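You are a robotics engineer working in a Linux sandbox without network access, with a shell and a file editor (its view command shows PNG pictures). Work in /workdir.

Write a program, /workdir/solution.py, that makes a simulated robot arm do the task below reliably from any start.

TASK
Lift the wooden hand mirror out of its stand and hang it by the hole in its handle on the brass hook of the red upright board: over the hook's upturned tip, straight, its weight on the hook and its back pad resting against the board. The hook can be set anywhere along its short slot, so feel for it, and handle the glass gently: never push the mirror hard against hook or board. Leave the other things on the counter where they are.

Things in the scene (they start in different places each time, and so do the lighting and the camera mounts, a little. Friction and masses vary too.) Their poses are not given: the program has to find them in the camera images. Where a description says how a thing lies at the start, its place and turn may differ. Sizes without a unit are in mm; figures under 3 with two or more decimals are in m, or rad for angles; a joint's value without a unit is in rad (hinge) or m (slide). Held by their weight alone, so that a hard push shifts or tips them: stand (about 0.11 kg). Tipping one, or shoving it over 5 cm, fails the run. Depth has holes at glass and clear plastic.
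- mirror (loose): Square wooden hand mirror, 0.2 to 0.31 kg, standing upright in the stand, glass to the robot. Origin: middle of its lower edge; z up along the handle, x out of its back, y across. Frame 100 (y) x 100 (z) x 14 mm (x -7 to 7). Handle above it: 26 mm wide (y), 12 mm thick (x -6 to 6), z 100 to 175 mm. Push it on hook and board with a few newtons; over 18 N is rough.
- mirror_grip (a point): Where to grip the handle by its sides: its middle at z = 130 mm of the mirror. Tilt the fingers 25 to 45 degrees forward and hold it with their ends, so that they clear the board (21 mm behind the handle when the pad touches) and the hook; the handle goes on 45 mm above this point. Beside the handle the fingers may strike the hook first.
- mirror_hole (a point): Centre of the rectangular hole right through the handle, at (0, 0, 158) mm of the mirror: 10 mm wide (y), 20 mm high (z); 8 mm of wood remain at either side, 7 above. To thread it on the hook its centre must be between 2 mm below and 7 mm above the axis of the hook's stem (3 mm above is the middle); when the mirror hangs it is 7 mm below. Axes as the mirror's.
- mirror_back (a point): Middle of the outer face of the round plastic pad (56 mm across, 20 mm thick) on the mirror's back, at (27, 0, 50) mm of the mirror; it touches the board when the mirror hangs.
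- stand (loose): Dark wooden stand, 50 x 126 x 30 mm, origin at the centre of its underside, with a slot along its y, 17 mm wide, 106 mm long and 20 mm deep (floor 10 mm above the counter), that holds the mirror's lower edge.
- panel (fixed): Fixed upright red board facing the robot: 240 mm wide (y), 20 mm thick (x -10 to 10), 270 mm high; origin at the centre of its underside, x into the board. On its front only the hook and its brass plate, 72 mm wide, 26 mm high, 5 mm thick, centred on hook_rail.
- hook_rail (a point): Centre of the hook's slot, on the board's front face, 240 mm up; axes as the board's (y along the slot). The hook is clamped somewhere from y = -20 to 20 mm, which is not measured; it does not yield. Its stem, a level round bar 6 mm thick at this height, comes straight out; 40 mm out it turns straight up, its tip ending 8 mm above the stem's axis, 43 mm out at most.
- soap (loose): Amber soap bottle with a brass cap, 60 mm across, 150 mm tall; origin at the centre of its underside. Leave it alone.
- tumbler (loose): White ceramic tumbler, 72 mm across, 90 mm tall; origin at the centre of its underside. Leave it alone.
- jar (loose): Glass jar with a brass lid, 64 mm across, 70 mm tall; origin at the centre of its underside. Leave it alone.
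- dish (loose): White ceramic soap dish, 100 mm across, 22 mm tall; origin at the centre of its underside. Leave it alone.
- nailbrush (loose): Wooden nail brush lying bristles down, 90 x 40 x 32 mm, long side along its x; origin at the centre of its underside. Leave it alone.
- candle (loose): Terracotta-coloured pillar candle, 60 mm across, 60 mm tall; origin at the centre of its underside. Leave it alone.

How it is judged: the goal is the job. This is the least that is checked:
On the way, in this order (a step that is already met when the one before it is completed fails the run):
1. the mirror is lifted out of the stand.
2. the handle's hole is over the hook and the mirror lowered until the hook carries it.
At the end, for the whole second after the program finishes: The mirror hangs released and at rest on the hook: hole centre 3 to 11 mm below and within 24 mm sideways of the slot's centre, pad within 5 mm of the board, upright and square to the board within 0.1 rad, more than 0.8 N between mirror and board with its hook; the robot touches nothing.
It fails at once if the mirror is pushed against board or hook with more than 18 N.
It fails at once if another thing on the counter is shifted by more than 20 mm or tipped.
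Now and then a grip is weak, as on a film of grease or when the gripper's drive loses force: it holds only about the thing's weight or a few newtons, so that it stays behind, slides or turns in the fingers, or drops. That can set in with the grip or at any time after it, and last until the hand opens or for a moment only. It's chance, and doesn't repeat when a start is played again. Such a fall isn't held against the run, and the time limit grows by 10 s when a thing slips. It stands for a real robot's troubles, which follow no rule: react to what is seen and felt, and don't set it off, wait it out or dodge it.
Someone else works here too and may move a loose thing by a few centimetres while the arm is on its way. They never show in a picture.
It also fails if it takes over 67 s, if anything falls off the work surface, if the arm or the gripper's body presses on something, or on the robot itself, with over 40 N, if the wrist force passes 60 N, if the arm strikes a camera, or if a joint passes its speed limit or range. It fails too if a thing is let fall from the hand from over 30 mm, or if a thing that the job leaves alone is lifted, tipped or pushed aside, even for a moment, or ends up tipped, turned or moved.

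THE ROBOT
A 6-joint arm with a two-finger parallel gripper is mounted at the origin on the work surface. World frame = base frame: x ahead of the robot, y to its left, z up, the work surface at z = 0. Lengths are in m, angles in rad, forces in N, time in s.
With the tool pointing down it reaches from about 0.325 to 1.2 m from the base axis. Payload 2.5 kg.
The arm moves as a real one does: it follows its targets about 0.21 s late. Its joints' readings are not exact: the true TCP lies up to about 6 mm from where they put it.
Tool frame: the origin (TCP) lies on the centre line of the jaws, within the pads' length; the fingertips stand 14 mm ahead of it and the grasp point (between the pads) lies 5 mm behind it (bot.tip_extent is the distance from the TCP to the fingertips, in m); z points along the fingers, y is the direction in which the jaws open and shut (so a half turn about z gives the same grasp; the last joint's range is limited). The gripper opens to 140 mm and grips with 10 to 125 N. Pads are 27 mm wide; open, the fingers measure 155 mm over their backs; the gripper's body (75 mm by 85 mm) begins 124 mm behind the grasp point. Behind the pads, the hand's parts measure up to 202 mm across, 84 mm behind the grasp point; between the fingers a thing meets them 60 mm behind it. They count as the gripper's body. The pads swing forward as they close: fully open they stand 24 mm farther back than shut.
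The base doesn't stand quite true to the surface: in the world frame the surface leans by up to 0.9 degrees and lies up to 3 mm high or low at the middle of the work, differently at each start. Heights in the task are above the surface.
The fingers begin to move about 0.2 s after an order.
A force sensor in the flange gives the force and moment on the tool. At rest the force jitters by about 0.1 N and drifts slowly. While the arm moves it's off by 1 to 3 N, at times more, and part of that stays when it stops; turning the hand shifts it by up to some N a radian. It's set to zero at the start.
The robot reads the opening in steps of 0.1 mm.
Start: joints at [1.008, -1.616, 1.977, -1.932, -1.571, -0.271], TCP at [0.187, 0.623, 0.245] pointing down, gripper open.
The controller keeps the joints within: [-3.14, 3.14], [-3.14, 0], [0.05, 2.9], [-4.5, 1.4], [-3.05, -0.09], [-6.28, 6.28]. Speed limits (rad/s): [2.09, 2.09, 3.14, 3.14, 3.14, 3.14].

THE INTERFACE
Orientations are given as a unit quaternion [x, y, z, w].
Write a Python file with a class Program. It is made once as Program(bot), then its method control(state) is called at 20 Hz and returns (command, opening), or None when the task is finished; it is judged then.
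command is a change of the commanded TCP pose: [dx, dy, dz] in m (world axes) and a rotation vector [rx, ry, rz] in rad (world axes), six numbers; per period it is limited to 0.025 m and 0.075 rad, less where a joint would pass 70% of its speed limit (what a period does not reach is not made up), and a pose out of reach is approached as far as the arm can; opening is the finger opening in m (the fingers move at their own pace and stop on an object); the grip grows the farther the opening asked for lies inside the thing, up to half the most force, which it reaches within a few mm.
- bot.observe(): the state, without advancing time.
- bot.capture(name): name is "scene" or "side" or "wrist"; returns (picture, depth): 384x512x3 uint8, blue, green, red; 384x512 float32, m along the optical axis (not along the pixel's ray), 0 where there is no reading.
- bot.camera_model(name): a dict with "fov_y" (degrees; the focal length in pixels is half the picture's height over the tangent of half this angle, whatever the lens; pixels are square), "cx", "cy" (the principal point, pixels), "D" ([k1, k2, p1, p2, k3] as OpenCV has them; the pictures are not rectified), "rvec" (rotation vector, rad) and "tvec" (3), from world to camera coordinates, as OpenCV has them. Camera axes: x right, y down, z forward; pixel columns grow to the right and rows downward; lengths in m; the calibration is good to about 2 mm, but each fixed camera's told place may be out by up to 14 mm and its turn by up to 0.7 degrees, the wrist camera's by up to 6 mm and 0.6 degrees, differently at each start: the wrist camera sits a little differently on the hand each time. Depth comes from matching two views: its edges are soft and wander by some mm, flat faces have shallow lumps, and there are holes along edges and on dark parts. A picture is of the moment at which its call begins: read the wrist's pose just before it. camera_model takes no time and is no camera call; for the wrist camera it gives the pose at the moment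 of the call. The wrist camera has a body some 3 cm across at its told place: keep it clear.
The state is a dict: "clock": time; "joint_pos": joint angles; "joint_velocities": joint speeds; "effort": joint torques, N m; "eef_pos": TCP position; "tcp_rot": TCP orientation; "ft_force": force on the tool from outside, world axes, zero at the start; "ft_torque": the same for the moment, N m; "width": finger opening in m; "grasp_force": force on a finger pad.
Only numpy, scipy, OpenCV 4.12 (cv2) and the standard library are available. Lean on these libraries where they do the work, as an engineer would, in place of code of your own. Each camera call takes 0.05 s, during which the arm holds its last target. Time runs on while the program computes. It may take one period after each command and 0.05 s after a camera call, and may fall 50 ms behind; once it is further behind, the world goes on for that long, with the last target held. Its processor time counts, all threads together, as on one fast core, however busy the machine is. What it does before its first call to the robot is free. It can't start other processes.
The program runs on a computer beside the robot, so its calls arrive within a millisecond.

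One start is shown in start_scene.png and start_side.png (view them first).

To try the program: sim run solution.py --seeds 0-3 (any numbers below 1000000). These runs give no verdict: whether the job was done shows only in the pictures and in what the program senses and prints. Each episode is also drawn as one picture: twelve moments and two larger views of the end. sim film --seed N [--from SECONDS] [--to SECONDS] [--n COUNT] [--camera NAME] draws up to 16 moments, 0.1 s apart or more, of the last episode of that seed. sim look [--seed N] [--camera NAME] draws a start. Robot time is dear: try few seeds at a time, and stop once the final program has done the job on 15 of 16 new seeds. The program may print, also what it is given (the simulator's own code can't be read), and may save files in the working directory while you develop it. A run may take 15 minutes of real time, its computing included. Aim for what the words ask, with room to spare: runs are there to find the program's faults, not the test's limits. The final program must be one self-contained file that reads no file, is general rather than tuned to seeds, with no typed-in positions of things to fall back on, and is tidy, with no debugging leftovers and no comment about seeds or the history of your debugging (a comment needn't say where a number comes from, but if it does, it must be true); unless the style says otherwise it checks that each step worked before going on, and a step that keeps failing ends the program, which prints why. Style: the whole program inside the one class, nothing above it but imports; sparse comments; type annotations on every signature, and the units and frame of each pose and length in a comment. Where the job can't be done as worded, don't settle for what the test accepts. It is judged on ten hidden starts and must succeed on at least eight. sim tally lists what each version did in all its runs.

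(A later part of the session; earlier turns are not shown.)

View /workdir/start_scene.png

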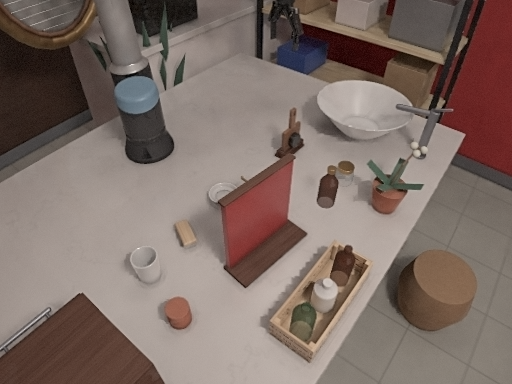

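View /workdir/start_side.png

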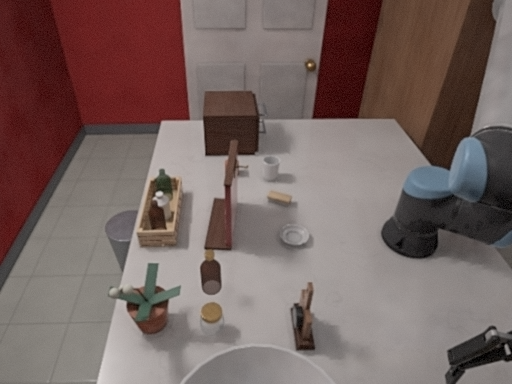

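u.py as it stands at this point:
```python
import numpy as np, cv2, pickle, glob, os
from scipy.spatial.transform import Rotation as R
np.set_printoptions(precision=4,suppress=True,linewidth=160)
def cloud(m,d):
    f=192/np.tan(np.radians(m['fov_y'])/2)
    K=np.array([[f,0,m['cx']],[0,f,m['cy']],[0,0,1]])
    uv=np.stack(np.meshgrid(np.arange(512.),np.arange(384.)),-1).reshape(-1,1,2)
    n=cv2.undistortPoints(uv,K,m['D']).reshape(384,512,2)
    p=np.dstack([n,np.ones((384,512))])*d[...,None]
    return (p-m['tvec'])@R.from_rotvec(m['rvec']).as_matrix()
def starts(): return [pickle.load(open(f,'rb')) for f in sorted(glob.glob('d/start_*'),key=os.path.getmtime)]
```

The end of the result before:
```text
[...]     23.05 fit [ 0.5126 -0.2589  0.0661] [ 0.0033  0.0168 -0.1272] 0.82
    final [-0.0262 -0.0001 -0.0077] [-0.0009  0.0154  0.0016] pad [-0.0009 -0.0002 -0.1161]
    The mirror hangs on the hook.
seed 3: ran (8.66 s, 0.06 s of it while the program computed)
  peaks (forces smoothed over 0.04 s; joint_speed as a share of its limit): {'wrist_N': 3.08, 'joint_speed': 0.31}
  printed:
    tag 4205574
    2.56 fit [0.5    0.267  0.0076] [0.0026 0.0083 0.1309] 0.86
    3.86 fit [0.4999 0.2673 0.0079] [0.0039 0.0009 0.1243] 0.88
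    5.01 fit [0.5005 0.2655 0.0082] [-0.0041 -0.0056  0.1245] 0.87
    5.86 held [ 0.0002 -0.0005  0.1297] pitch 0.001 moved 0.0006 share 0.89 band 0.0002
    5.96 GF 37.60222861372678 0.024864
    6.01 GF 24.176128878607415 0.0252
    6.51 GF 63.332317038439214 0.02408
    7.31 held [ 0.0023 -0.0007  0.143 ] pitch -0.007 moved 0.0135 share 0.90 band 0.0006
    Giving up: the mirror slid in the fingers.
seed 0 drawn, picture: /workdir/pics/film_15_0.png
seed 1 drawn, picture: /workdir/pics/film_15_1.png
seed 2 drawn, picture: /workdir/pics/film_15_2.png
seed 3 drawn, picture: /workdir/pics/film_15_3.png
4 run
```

View /workdir/pics/film_15_0.png

```bash
cd /workdir; cat > lg.py <<'E'
from u import *
import sys
v,L=pickle.load(open(f'd/run_{sys.argv[1]}.pkl','rb'))
for r in L[(L[:,0]>float(sys.argv[2]))&(L[:,0]<float(sys.argv[3]))][::int(sys.argv[4]) if len(sys.argv)>4 else 1]: print('%.2f'%r[0],(r[1:4]*1e3).round(1),(r[4:7]*1e3).round(1),r[7:10].round(1),r[10].round(4),r[11].round(1),r[12:].round(2))
E
python3 lg.py 4240682 12.2 17.2 5; python3 lg.py 4240682 17.4 22; echo; python3 lg.py 4205574 5 7.4
```

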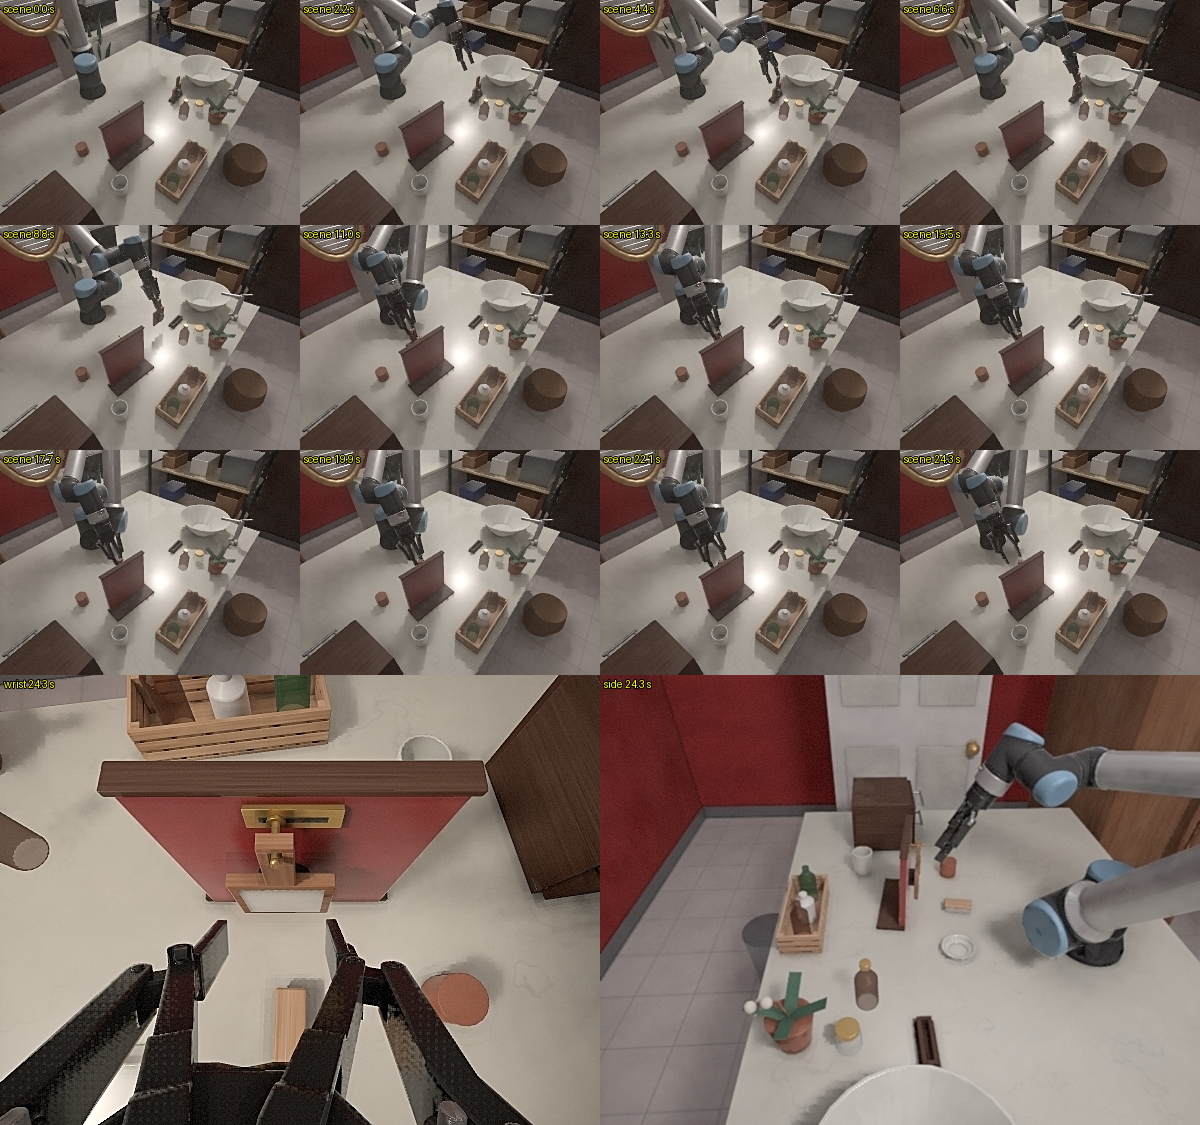

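```text
12.25 [ 476.1 -191.8  212.4] [ 477.1 -192.4  212.8] [ 6.9 -9.2  1.5] 0.0237 61.1 [-0.05  1.32 -0.22]
12.50 [ 476.8 -192.2  212.4] [ 477.1 -192.4  212.8] [ 6.9 -9.3  1.7] 0.0237 61.0 [-0.04  1.34 -0.22]
12.75 [ 476.9 -192.3  212.4] [ 477.1 -192.4  212.8] [ 6.6 -9.3  1.7] 0.0237 61.0 [-0.04  1.34 -0.21]
13.00 [ 477.3 -192.3  212.4] [ 478.3 -192.6  212.8] [ 6.9 -9.6  1.6] 0.0237 61.0 [-0.05  1.34 -0.22]
13.25 [ 478.4 -192.5  212.4] [ 479.5 -192.8  212.8] [ 6.8 -9.5  1.6] 0.0237 61.0 [-0.06  1.34 -0.22]
13.50 [ 479.6 -192.6  212.4] [ 480.8 -193.   212.8] [ 6.4 -9.4  1.5] 0.0237 61.0 [-0.05  1.35 -0.21]
13.75 [ 480.8 -192.8  212.4] [ 482.  -193.1  212.8] [ 6.5 -9.5  1.6] 0.0237 61.0 [-0.04  1.34 -0.22]
14.00 [ 482.1 -193.   212.4] [ 483.3 -193.3  212.8] [ 6.5 -9.2  1.9] 0.0237 61.0 [-0.04  1.34 -0.22]
14.25 [ 483.3 -193.2  212.4] [ 484.5 -193.5  212.8] [ 6.5 -9.4  1.7] 0.0237 61.0 [-0.04  1.35 -0.21]
14.50 [ 484.6 -193.3  212.4] [ 485.7 -193.7  212.8] [ 6.6 -9.3  1.7] 0.0237 61.0 [-0.04  1.35 -0.22]
14.75 [ 485.8 -193.5  212.4] [ 487.  -193.8  212.8] [ 6.5 -9.7  1.5] 0.0237 61.0 [-0.05  1.35 -0.21]
15.00 [ 487.  -193.7  212.4] [ 488.2 -194.   212.8] [ 6.6 -9.7  1.3] 0.0237 61.0 [-0.05  1.34 -0.22]
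15.25 [ 488.3 -193.9  212.4] [ 489.4 -194.2  212.8] [ 6.7 -9.5  1.7] 0.0237 61.0 [-0.05  1.35 -0.22]
15.50 [ 489.5 -194.   212.4] [ 490.7 -194.4  212.8] [ 6.7 -9.9  1.6] 0.0237 61.0 [-0.06  1.35 -0.23]
15.75 [ 490.7 -194.2  212.4] [ 491.9 -194.5  212.7] [ 7.2 -9.7  1.3] 0.0237 61.0 [-0.05  1.33 -0.22]
16.00 [ 492.  -194.4  212.3] [ 493.2 -194.7  212.7] [ 6.8 -9.3  1.6] 0.0237 61.0 [-0.04  1.34 -0.21]
16.25 [ 493.2 -194.6  212.3] [ 494.4 -194.9  212.7] [ 6.8 -9.5  1.5] 0.0237 61.0 [-0.04  1.35 -0.22]
16.50 [ 494.5 -194.7  212.3] [ 495.6 -195.1  212.7] [ 6.8 -9.3  1.4] 0.0237 61.0 [-0.04  1.35 -0.21]
16.75 [ 495.7 -194.9  212.3] [ 496.9 -195.2  212.7] [ 6.5 -9.1  1.4] 0.0237 61.0 [-0.04  1.35 -0.21]
17.00 [ 496.9 -195.1  212.3] [ 498.1 -195.4  212.7] [ 6.8 -9.7  1.5] 0.0237 61.0 [-0.05  1.34 -0.23]
17.45 [ 499.2 -195.4  212.3] [ 500.3 -195.7  212.7] [ 6.6 -9.8  1.4] 0.0237 61.0 [-0.07  1.35 -0.23]
17.50 [ 499.4 -195.4  212.3] [ 500.6 -195.7  212.7] [ 6.5 -9.9  1.4] 0.0237 61.0 [-0.07  1.34 -0.24]
17.55 [ 499.6 -195.5  212.3] [ 500.8 -195.8  212.7] [ 6.7 -9.7  1. ] 0.0237 61.0 [-0.07  1.35 -0.23]
17.60 [ 499.9 -195.5  212.3] [ 501.1 -195.8  212.7] [ 6.5 -9.9  0.8] 0.0237 61.0 [-0.06  1.35 -0.23]
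17.65 [ 500.1 -195.5  212.3] [ 501.3 -195.9  212.7] [ 6.5 -9.8  0.9] 0.0237 61.0 [-0.06  1.35 -0.23]
17.70 [ 500.4 -195.6  212.3] [ 501.6 -195.9  212.7] [ 6.3 -9.7  1.1] 0.0237 61.0 [-0.05  1.36 -0.22]
17.75 [ 500.6 -195.6  212.3] [ 501.8 -195.9  212.7] [ 6.4 -9.6  1.1] 0.0237 61.0 [-0.05  1.37 -0.22]
17.80 [ 500.9 -195.6  212.3] [ 502.1 -196.   212.7] [ 6.5 -9.4  1.4] 0.0237 61.0 [-0.05  1.36 -0.22]
17.85 [ 501.1 -195.7  212.3] [ 502.3 -196.   212.7] [ 6.5 -9.3  1. ] 0.0237 61.0 [-0.05  1.35 -0.21]
17.90 [ 501.4 -195.7  212.3] [ 502.6 -196.   212.7] [ 6.5 -9.3  1.2] 0.0237 61.0 [-0.05  1.35 -0.22]
17.95 [ 501.6 -195.7  212.3] [ 502.8 -196.1  212.7] [ 6.5 -9.2  1.5] 0.0237 61.0 [-0.05  1.36 -0.22]
18.00 [ 501.9 -195.8  212.3] [ 503.1 -196.1  212.7] [ 5.6 -9.2  1.8] 0.0237 61.0 [-0.    1.68 -0.2 ]
18.05 [ 502.1 -195.8  212.2] [ 503.3 -196.1  212.7] [ 4.2 -9.2  2.1] 0.0237 61.0 [ 0.08  2.18 -0.18]
18.10 [ 502.2 -195.8  212.1] [ 502.3 -196.   212.7] [ 2.6 -9.1  2.3] 0.0237 61.0 [ 0.14  2.68 -0.17]
18.15 [ 502.3 -195.8  212. ] [ 502.3 -196.   212.7] [ 2.  -8.8  2.4] 0.0237 61.0 [ 0.19  2.94 -0.16]
18.20 [ 502.3 -195.8  212. ] [ 502.3 -196.   212.7] [ 2.6 -9.   1.8] 0.0237 61.0 [ 0.16  2.73 -0.17]
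18.25 [ 502.2 -195.8  212. ] [ 502.3 -196.   212.7] [ 3.6 -9.6  1.1] 0.0237 60.9 [-0.03  2.48 -0.26]
18.30 [ 502.1 -195.8  212. ] [ 502.3 -196.   212.7] [ 4.7 -9.5  1.1] 0.0237 60.9 [ 0.01  2.27 -0.22]
18.35 [ 502.1 -195.8  212. ] [ 502.3 -196.   212.7] [ 4.8 -9.4  1. ] 0.0237 60.9 [ 0.02  2.15 -0.22]
18.40 [ 502.1 -195.8  212.1] [ 502.3 -196.   212.7] [ 5.1 -9.4  1.1] 0.0237 60.9 [ 0.03  2.07 -0.19]
18.45 [ 502.  -195.8  212.1] [ 502.3 -196.   212.7] [ 5.  -9.5  1.1] 0.0237 60.9 [ 0.03  2.02 -0.2 ]
18.50 [ 502.  -195.8  212.1] [ 502.3 -196.   212.7] [ 5.1 -9.6  1.2] 0.0237 60.9 [ 0.03  1.99 -0.19]
18.55 [ 502.  -195.8  212.1] [ 502.3 -196.   212.4] [ 5.3 -9.3  1.2] 0.0237 60.9 [ 0.04  1.98 -0.19]
18.60 [ 502.  -195.8  212.1] [ 502.3 -196.   212.2] [ 4.9 -9.3  1.7] 0.0237 60.9 [ 0.06  1.97 -0.19]
18.65 [ 502.  -195.8  212.1] [ 502.3 -196.   211.9] [ 4.8 -9.1  1.7] 0.0237 60.9 [ 0.09  2.01 -0.16]
18.70 [ 502.  -195.8  212. ] [ 502.3 -196.   211.7] [ 4.9 -9.4  1.9] 0.0237 60.9 [ 0.06  2.02 -0.17]
18.75 [ 502.  -195.8  211.8] [ 502.3 -196.   211.4] [ 4.7 -9.4  1.9] 0.0237 60.9 [ 0.06  2.03 -0.18]
18.80 [ 502.  -195.8  211.6] [ 502.3 -196.   211.2] [ 4.7 -9.1  1.8] 0.0237 60.9 [ 0.06  2.01 -0.18]
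18.85 [ 502.  -195.8  211.4] [ 502.3 -196.   210.9] [ 4.7 -9.2  1.9] 0.0237 60.9 [ 0.05  2.01 -0.18]
18.90 [ 502.  -195.8  211.1] [ 502.3 -196.   210.7] [ 5.  -9.4  1.8] 0.0237 60.9 [ 0.04  2.   -0.19]
18.95 [ 502.  -195.8  210.9] [ 502.3 -196.   210.4] [ 5.  -9.3  1.8] 0.0237 60.9 [ 0.04  2.   -0.19]
19.00 [ 502.  -195.8  210.7] [ 502.3 -196.   210.2] [ 4.8 -9.8  1.9] 0.0237 60.9 [ 0.05  2.   -0.19]
19.05 [ 502.  -195.8  210.4] [ 502.3 -196.   209.9] [ 5.2 -9.7  2. ] 0.0237 60.9 [ 0.04  1.99 -0.2 ]
19.10 [ 502.  -195.8  210.2] [ 502.3 -196.   209.7] [ 5.1 -9.5  2. ] 0.0237 60.9 [ 0.06  1.99 -0.19]
19.15 [ 502.  -195.8  209.9] [ 502.3 -196.   209.4] [ 5.2 -9.5  2. ] 0.0237 60.9 [ 0.05  1.98 -0.19]
19.20 [ 502.  -195.8  209.7] [ 502.3 -196.   209.2] [ 4.9 -9.4  2.1] 0.0237 60.9 [ 0.06  2.   -0.18]
19.25 [ 502.  -195.8  209.4] [ 502.3 -196.   208.9] [ 4.8 -9.2  2.1] 0.0237 60.9 [ 0.06  1.99 -0.19]
19.30 [ 502.  -195.8  209.2] [ 502.3 -196.   208.7] [ 4.7 -9.2  2. ] 0.0237 60.9 [ 0.06  1.99 -0.18]
19.35 [ 502.  -195.8  208.9] [ 502.3 -196.   208.4] [ 4.9 -9.4  1.7] 0.0237 60.9 [ 0.05  2.   -0.18]
19.40 [ 502.  -195.8  208.7] [ 502.3 -196.   208.2] [ 4.8 -9.6  1.6] 0.0237 60.9 [ 0.05  1.99 -0.19]
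19.45 [ 502.  -195.8  208.4] [ 502.3 -195.9  207.9] [ 4.7 -9.2  2. ] 0.0237 60.9 [ 0.05  1.99 -0.19]
19.50 [ 502.  -195.7  208.2] [ 502.3 -195.9  207.7] [ 5.  -9.2  2. ] 0.0237 60.9 [ 0.05  1.98 -0.18]
19.55 [ 502.  -195.7  207.9] [ 502.3 -195.9  207.4] [ 5.  -9.3  1.8] 0.0237 60.9 [ 0.05  1.98 -0.19]
19.60 [ 502.  -195.7  207.7] [ 502.3 -195.9  207.2] [ 5.3 -9.   2. ] 0.0237 60.9 [ 0.06  1.98 -0.18]
19.65 [ 502.  -195.7  207.4] [ 502.3 -195.9  206.9] [ 5.1 -8.9  2.2] 0.0237 60.9 [ 0.06  1.97 -0.18]
19.70 [ 502.  -195.7  207.2] [ 502.3 -195.9  206.7] [ 5.2 -9.1  2. ] 0.0237 60.9 [ 0.06  1.97 -0.18]
19.75 [ 502.  -195.7  206.9] [ 502.3 -195.9  206.4] [ 4.9 -9.2  2.3] 0.0237 60.9 [ 0.06  1.98 -0.19]
19.80 [ 502.  -195.7  206.7] [ 502.3 -195.9  206.2] [ 5.  -8.8  2.3] 0.0237 60.9 [ 0.05  1.97 -0.17]
19.85 [ 502.  -195.7  206.4] [ 502.3 -195.9  205.9] [ 4.9 -9.3  2. ] 0.0237 60.9 [ 0.06  1.97 -0.18]
19.90 [ 502.  -195.7  206.2] [ 502.3 -195.9  205.7] [ 4.7 -9.2  2.2] 0.0237 60.9 [ 0.06  1.97 -0.19]
19.95 [ 502.  -195.7  205.9] [ 502.3 -195.9  205.4] [ 4.9 -9.4  2.4] 0.0237 60.9 [ 0.06  1.97 -0.19]
20.00 [ 502.  -195.7  205.7] [ 502.3 -195.9  205.2] [ 5.2 -9.   2.3] 0.0237 60.9 [ 0.06  1.97 -0.19]
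20.05 [ 502.  -195.7  205.4] [ 502.3 -195.9  204.9] [ 4.9 -9.2  2. ] 0.0237 60.9 [ 0.06  1.96 -0.18]
20.10 [ 502.  -195.7  205.2] [ 502.3 -195.9  204.7] [ 5.1 -9.2  2.3] 0.0237 60.9 [ 0.06  1.97 -0.17]
20.15 [ 502.  -195.7  204.9] [ 502.3 -195.9  204.4] [ 5.2 -9.3  2.5] 0.0237 60.9 [ 0.06  1.96 -0.18]
20.20 [ 502.  -195.7  204.7] [ 502.3 -195.9  204.2] [ 5.2 -9.2  2.4] 0.0237 60.9 [ 0.06  1.97 -0.18]
20.25 [ 502.  -195.7  204.4] [ 502.3 -195.9  203.9] [ 5.  -9.   2.2] 0.0237 60.9 [ 0.06  1.97 -0.18]
20.30 [ 502.  -195.7  204.2] [ 502.3 -195.9  203.7] [ 5.  -9.1  2.3] 0.0237 60.9 [ 0.06  1.97 -0.19]
20.35 [ 502.  -195.7  203.9] [ 502.3 -195.9  203.4] [ 5.  -9.2  2.2] 0.0237 60.9 [ 0.06  1.96 -0.18]
20.40 [ 502.  -195.7  203.7] [ 502.3 -195.9  203.2] [ 5.  -9.3  2.3] 0.0237 60.9 [ 0.05  1.96 -0.19]
20.45 [ 502.  -195.7  203.4] [ 502.3 -195.9  202.9] [ 5.1 -9.2  2.2] 0.0237 60.9 [ 0.05  1.96 -0.19]
20.50 [ 502.  -195.7  203.2] [ 502.3 -195.9  202.7] [ 5.3 -9.4  2.1] 0.0237 60.9 [ 0.05  1.96 -0.18]
20.55 [ 502.  -195.7  202.9] [ 502.3 -195.9  202.4] [ 5.2 -9.4  2. ] 0.0237 60.9 [ 0.05  1.96 -0.19]
20.60 [ 502.  -195.7  202.7] [ 502.3 -195.9  202.2] [ 5.5 -9.3  2.2] 0.0237 60.9 [ 0.05  1.96 -0.19]
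20.65 [ 502.  -195.7  202.4] [ 502.3 -195.9  201.9] [ 4.7 -8.9  3.6] 0.0237 61.1 [ 0.11  1.92 -0.15]
20.70 [ 502.  -195.8  202.3] [ 502.3 -195.9  201.7] [ 3.2 -8.2  5.9] 0.0237 61.4 [ 0.31  2.03 -0.04]
20.75 [ 502.1 -195.8  202.2] [ 502.3 -195.9  202.7] [ 1.6 -7.7  8.4] 0.0237 61.6 [0.44 2.13 0.04]
20.80 [ 502.1 -195.9  202.2] [ 502.3 -195.9  202.7] [ 1.  -7.4  9.3] 0.0237 61.7 [0.53 2.21 0.08]
20.85 [ 502.1 -195.9  202.2] [ 502.3 -195.9  202.7] [ 2.8 -8.4  7.2] 0.0237 61.5 [ 0.26  2.02 -0.05]
20.90 [ 502.1 -195.9  202.3] [ 502.3 -195.9  202.7] [ 4.2 -8.9  5.5] 0.0237 61.2 [ 0.09  1.87 -0.15]
20.95 [ 502.1 -195.9  202.3] [ 502.3 -195.9  202.7] [ 4.6 -9.1  4.9] 0.0237 61.1 [-0.03  1.84 -0.21]
21.00 [ 502.1 -195.8  202.3] [ 502.3 -195.9  202.7] [ 4.4 -9.4  4.5] 0.0237 61.1 [-0.05  1.87 -0.23]
21.05 [ 502.1 -195.8  202.4] [ 502.3 -195.9  202.7] [ 4.7 -9.5  4.2] 0.0237 61.1 [-0.08  1.86 -0.24]
21.10 [ 502.1 -195.8  202.4] [ 502.3 -195.9  202.7] [ 4.7 -9.4  4.2] 0.0237 61.1 [-0.09  1.86 -0.25]
21.15 [ 502.1 -195.8  202.4] [ 502.3 -195.9  202.7] [ 4.8 -9.4  4. ] 0.0237 61.1 [-0.09  1.88 -0.25]
21.25 [ 502.1 -195.8  202.4] [ 502.3 -195.9  202.7] [ 4.8 -9.5  3.8] 0.0237 61.1 [-0.1   1.88 -0.25]
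21.30 [ 502.1 -195.8  202.4] [ 502.3 -195.9  202.7] [ 4.9 -9.4  3.8] 0.0237 61.1 [-0.1   1.88 -0.26]
21.35 [ 502.1 -195.8  202.4] [ 502.3 -195.9  202.7] [ 4.8 -9.6  3.8] 0.0237 61.1 [-0.11  1.87 -0.27]
21.40 [ 502.1 -195.8  202.4] [ 502.3 -195.9  202.7] [ 4.9 -9.4  3.9] 0.0237 61.1 [-0.11  1.88 -0.26]
21.45 [ 502.1 -195.8  202.4] [ 502.3 -195.9  202.7] [ 7.2 -9.4  4.7] 0.0337 0.0 [-0.1   0.82 -0.22]
21.50 [ 502.2 -195.9  202.6] [ 502.3 -195.9  202.7] [ 6.9 -9.3  4.5] 0.0461 0.0 [-0.11  0.81 -0.22]
21.55 [ 502.3 -195.9  202.7] [ 502.3 -195.9  202.7] [ 6.7 -9.1  4.6] 0.0586 0.0 [-0.1   0.83 -0.22]
21.60 [ 502.3 -195.9  202.7] [ 502.3 -195.9  202.7] [ 7.2 -9.4  4.7] 0.0691 0.0 [-0.11  0.83 -0.22]
21.65 [ 502.3 -195.9  202.7] [ 502.3 -195.9  202.7] [ 7.1 -9.1  4.6] 0.07 0.0 [-0.1   0.83 -0.22]
21.70 [ 502.3 -195.9  202.7] [ 502.3 -195.9  202.7] [ 7.  -9.4  4.4] 0.07 0.0 [-0.11  0.83 -0.22]
21.75 [ 502.3 -195.9  202.7] [ 502.3 -195.9  202.7] [ 7.  -9.   4.4] 0.07 0.0 [-0.1   0.84 -0.21]
21.80 [ 502.3 -195.9  202.7] [ 501.7 -195.8  202.9] [ 7.1 -9.3  4.5] 0.07 0.0 [-0.11  0.83 -0.22]
21.85 [ 502.2 -195.9  202.7] [ 500.  -195.6  203.5] [ 7.4 -9.4  4.6] 0.07 0.0 [-0.1   0.82 -0.23]
21.90 [ 502.  -195.8  202.8] [ 497.4 -195.2  204.4] [ 7.2 -9.4  4.5] 0.07 0.0 [-0.11  0.8  -0.22]
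21.95 [ 501.3 -195.8  203. ] [ 494.  -194.8  205.5] [ 7.4 -9.3  4.5] 0.07 0.0 [-0.11  0.79 -0.22]

5.01 [499.8 266.  138.1] [500.2 266.  137.8] [-0.1 -2.2  0.4] 0.095 0.0 [-0.17  1.13 -0.03]
5.11 [500.1 266.  137.9] [500.2 266.  137.8] [-0.1 -2.5  0.5] 0.095 0.0 [-0.17  1.14 -0.03]
5.16 [500.1 266.  137.9] [500.2 266.  137.8] [ 0.  -2.4  0.4] 0.095 0.0 [-0.17  1.14 -0.02]
5.21 [500.1 266.  137.9] [500.2 266.  137.8] [-0.1 -2.2  0.3] 0.095 0.0 [-0.18  1.14 -0.02]
5.26 [500.2 266.  137.9] [500.2 266.  137.8] [ 0.  -2.2  0.5] 0.095 0.0 [-0.18  1.14 -0.03]
5.31 [500.2 266.  137.9] [500.2 266.  137.8] [ 0.  -2.2  0.4] 0.095 0.0 [-0.18  1.14 -0.03]
5.36 [500.2 266.  137.9] [500.2 266.  137.8] [ 0.  -2.1  0.4] 0.095 0.0 [-0.18  1.14 -0.01]
5.41 [500.2 266.  137.9] [500.2 266.  137.8] [ 0.  -2.1  0.2] 0.095 0.0 [-0.18  1.14 -0.03]
5.46 [500.2 266.  137.9] [500.2 266.  137.8] [ 0.1 -2.2  0.3] 0.0851 0.0 [-0.17  1.13 -0.03]
5.51 [500.2 266.  137.8] [500.2 266.  137.8] [ 0.1 -2.2  0.2] 0.0727 0.0 [-0.17  1.14 -0.02]
5.56 [500.2 266.  137.8] [500.2 266.  137.8] [ 0.1 -2.   0.2] 0.0601 0.0 [-0.18  1.13 -0.02]
5.61 [500.2 266.  137.8] [500.2 266.  137.8] [ 0.  -2.   0.4] 0.0477 0.0 [-0.18  1.14 -0.02]
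5.66 [500.2 266.  137.8] [500.2 266.  137.8] [-0.  -2.2  0.3] 0.0352 0.0 [-0.19  1.15 -0.02]
5.71 [500.3 266.  138. ] [500.2 266.  137.8] [ 0.1 -0.6  8.7] 0.0242 62.0 [-0.38  0.28 -0.04]
5.76 [500.4 266.  138.1] [500.2 266.  137.8] [-0.  -1.8  3.1] 0.0241 60.8 [-0.31  0.81 -0.01]
5.81 [500.4 266.  138.1] [500.2 266.  137.8] [-0.  -2.1  2.9] 0.0241 60.8 [-0.35  0.82 -0.03]
5.86 [500.4 266.  138.1] [500.2 266.  137.8] [ 0.  -2.1  2.8] 0.0241 60.8 [-0.34  0.83 -0.03]
5.96 [500.4 266.  138.1] [500.2 266.  138.2] [ 0.3 -2.4  1.4] 0.0249 37.6 [-0.43  0.92 -0.06]
6.01 [500.3 266.  138. ] [500.2 266.  139.2] [ 0.4 -2.4  1.2] 0.0252 24.2 [-0.52  0.91 -0.1 ]
6.06 [500.3 266.  138.1] [500.2 266.  140.8] [ 0.3 -2.7  0.2] 0.0253 22.7 [-0.55  1.11 -0.12]
6.11 [500.1 266.  138.3] [500.2 266.  142.9] [ 0.5 -2.  -1.7] 0.0253 22.5 [-0.29  1.48 -0.03]
6.16 [500.  266.  138.9] [500.2 266.  145.4] [ 0.4 -2.3 -2.1] 0.0253 22.4 [-0.25  1.5  -0.02]
6.21 [499.9 266.  140. ] [500.2 266.  148.2] [ 0.2 -2.5 -1.8] 0.0253 22.4 [-0.27  1.49 -0.03]
6.26 [499.9 266.  141.6] [500.2 266.  151.3] [ 0.3 -1.4 -1.9] 0.0253 22.4 [-0.27  1.48 -0.03]
6.31 [499.9 266.  143.5] [500.2 266.  154.5] [ 0.1 -1.8 -2.2] 0.0253 22.4 [-0.27  1.48 -0.03]
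6.36 [500.  266.  145.9] [500.2 266.  157.8] [ 0.5 -1.5 -2.7] 0.0253 22.4 [-0.27  1.47 -0.02]
6.41 [500.  266.  148.6] [500.2 266.  161.2] [ 1.1 -1.5 -2.5] 0.0253 22.2 [-0.27  1.48 -0.02]
6.46 [500.  266.  151.5] [500.2 266.  164.4] [ 0.7 -2.5 -2. ] 0.0253 21.7 [-0.28  1.46 -0.03]
6.51 [500.  266.  154.4] [500.2 266.  167.5] [ 0.  -2.4 -2.3] 0.0241 63.3 [-0.25  1.61 -0.03]
6.56 [500.  266.  157.5] [500.2 266.  170.3] [ 0.1 -1.9 -2.3] 0.0241 63.3 [-0.25  1.59 -0.03]
6.61 [500.  266.  160.7] [500.2 266.  172.8] [ 0.7 -1.8 -1.8] 0.0241 63.3 [-0.24  1.59 -0.03]
6.66 [500.  266.  163.7] [500.2 266.  174.9] [ 0.2 -1.1 -2.6] 0.0241 63.3 [-0.25  1.58 -0.03]
6.71 [500.  266.  166.6] [500.2 266.  176.5] [ 0.  -1.6 -2.6] 0.0241 63.3 [-0.24  1.57 -0.02]
6.76 [500.  266.  169.2] [500.2 266.  177.5] [ 0.8 -1.5 -2.2] 0.0241 63.3 [-0.24  1.58 -0.03]
6.81 [500.  266.  171.6] [500.2 266.  177.8] [ 0.3 -2.  -2.3] 0.0241 63.3 [-0.24  1.57 -0.03]
6.86 [500.  266.  173.5] [500.2 266.  177.8] [-0.  -1.7 -2.7] 0.0241 63.3 [-0.24  1.57 -0.03]
6.91 [500.  266.  174.9] [500.2 266.  177.8] [ 0.4 -2.2 -2.2] 0.0241 63.3 [-0.24  1.56 -0.02]
6.96 [500.  266.  175.9] [500.2 266.  177.8] [ 0.1 -1.8 -2.3] 0.0241 63.3 [-0.24  1.57 -0.03]
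7.01 [500.  266.  176.5] [500.2 266.  177.8] [ 0.3 -2.3 -2.5] 0.0241 63.3 [-0.24  1.58 -0.03]
7.06 [500.  266.  176.9] [500.2 266.  177.8] [ 0.3 -2.4 -2.3] 0.0241 63.3 [-0.24  1.58 -0.03]
7.11 [500.  266.  177.1] [500.2 266.  177.8] [ 0.2 -2.3 -2.5] 0.0241 63.3 [-0.25  1.58 -0.03]
7.16 [500.  266.  177.3] [500.2 266.  177.8] [ 0.2 -2.5 -2.5] 0.0241 63.3 [-0.25  1.59 -0.03]
7.21 [499.9 266.  177.3] [500.2 266.  177.8] [ 0.2 -2.3 -2.5] 0.0241 63.3 [-0.24  1.6  -0.02]
7.26 [499.9 266.  177.4] [500.2 266.  177.8] [ 0.3 -2.5 -2.7] 0.0241 63.3 [-0.24  1.59 -0.03]
7.31 [499.9 266.  177.4] [500.2 266.  177.8] [ 0.2 -2.6 -2.7] 0.0241 63.3 [-0.24  1.59 -0.03]
```

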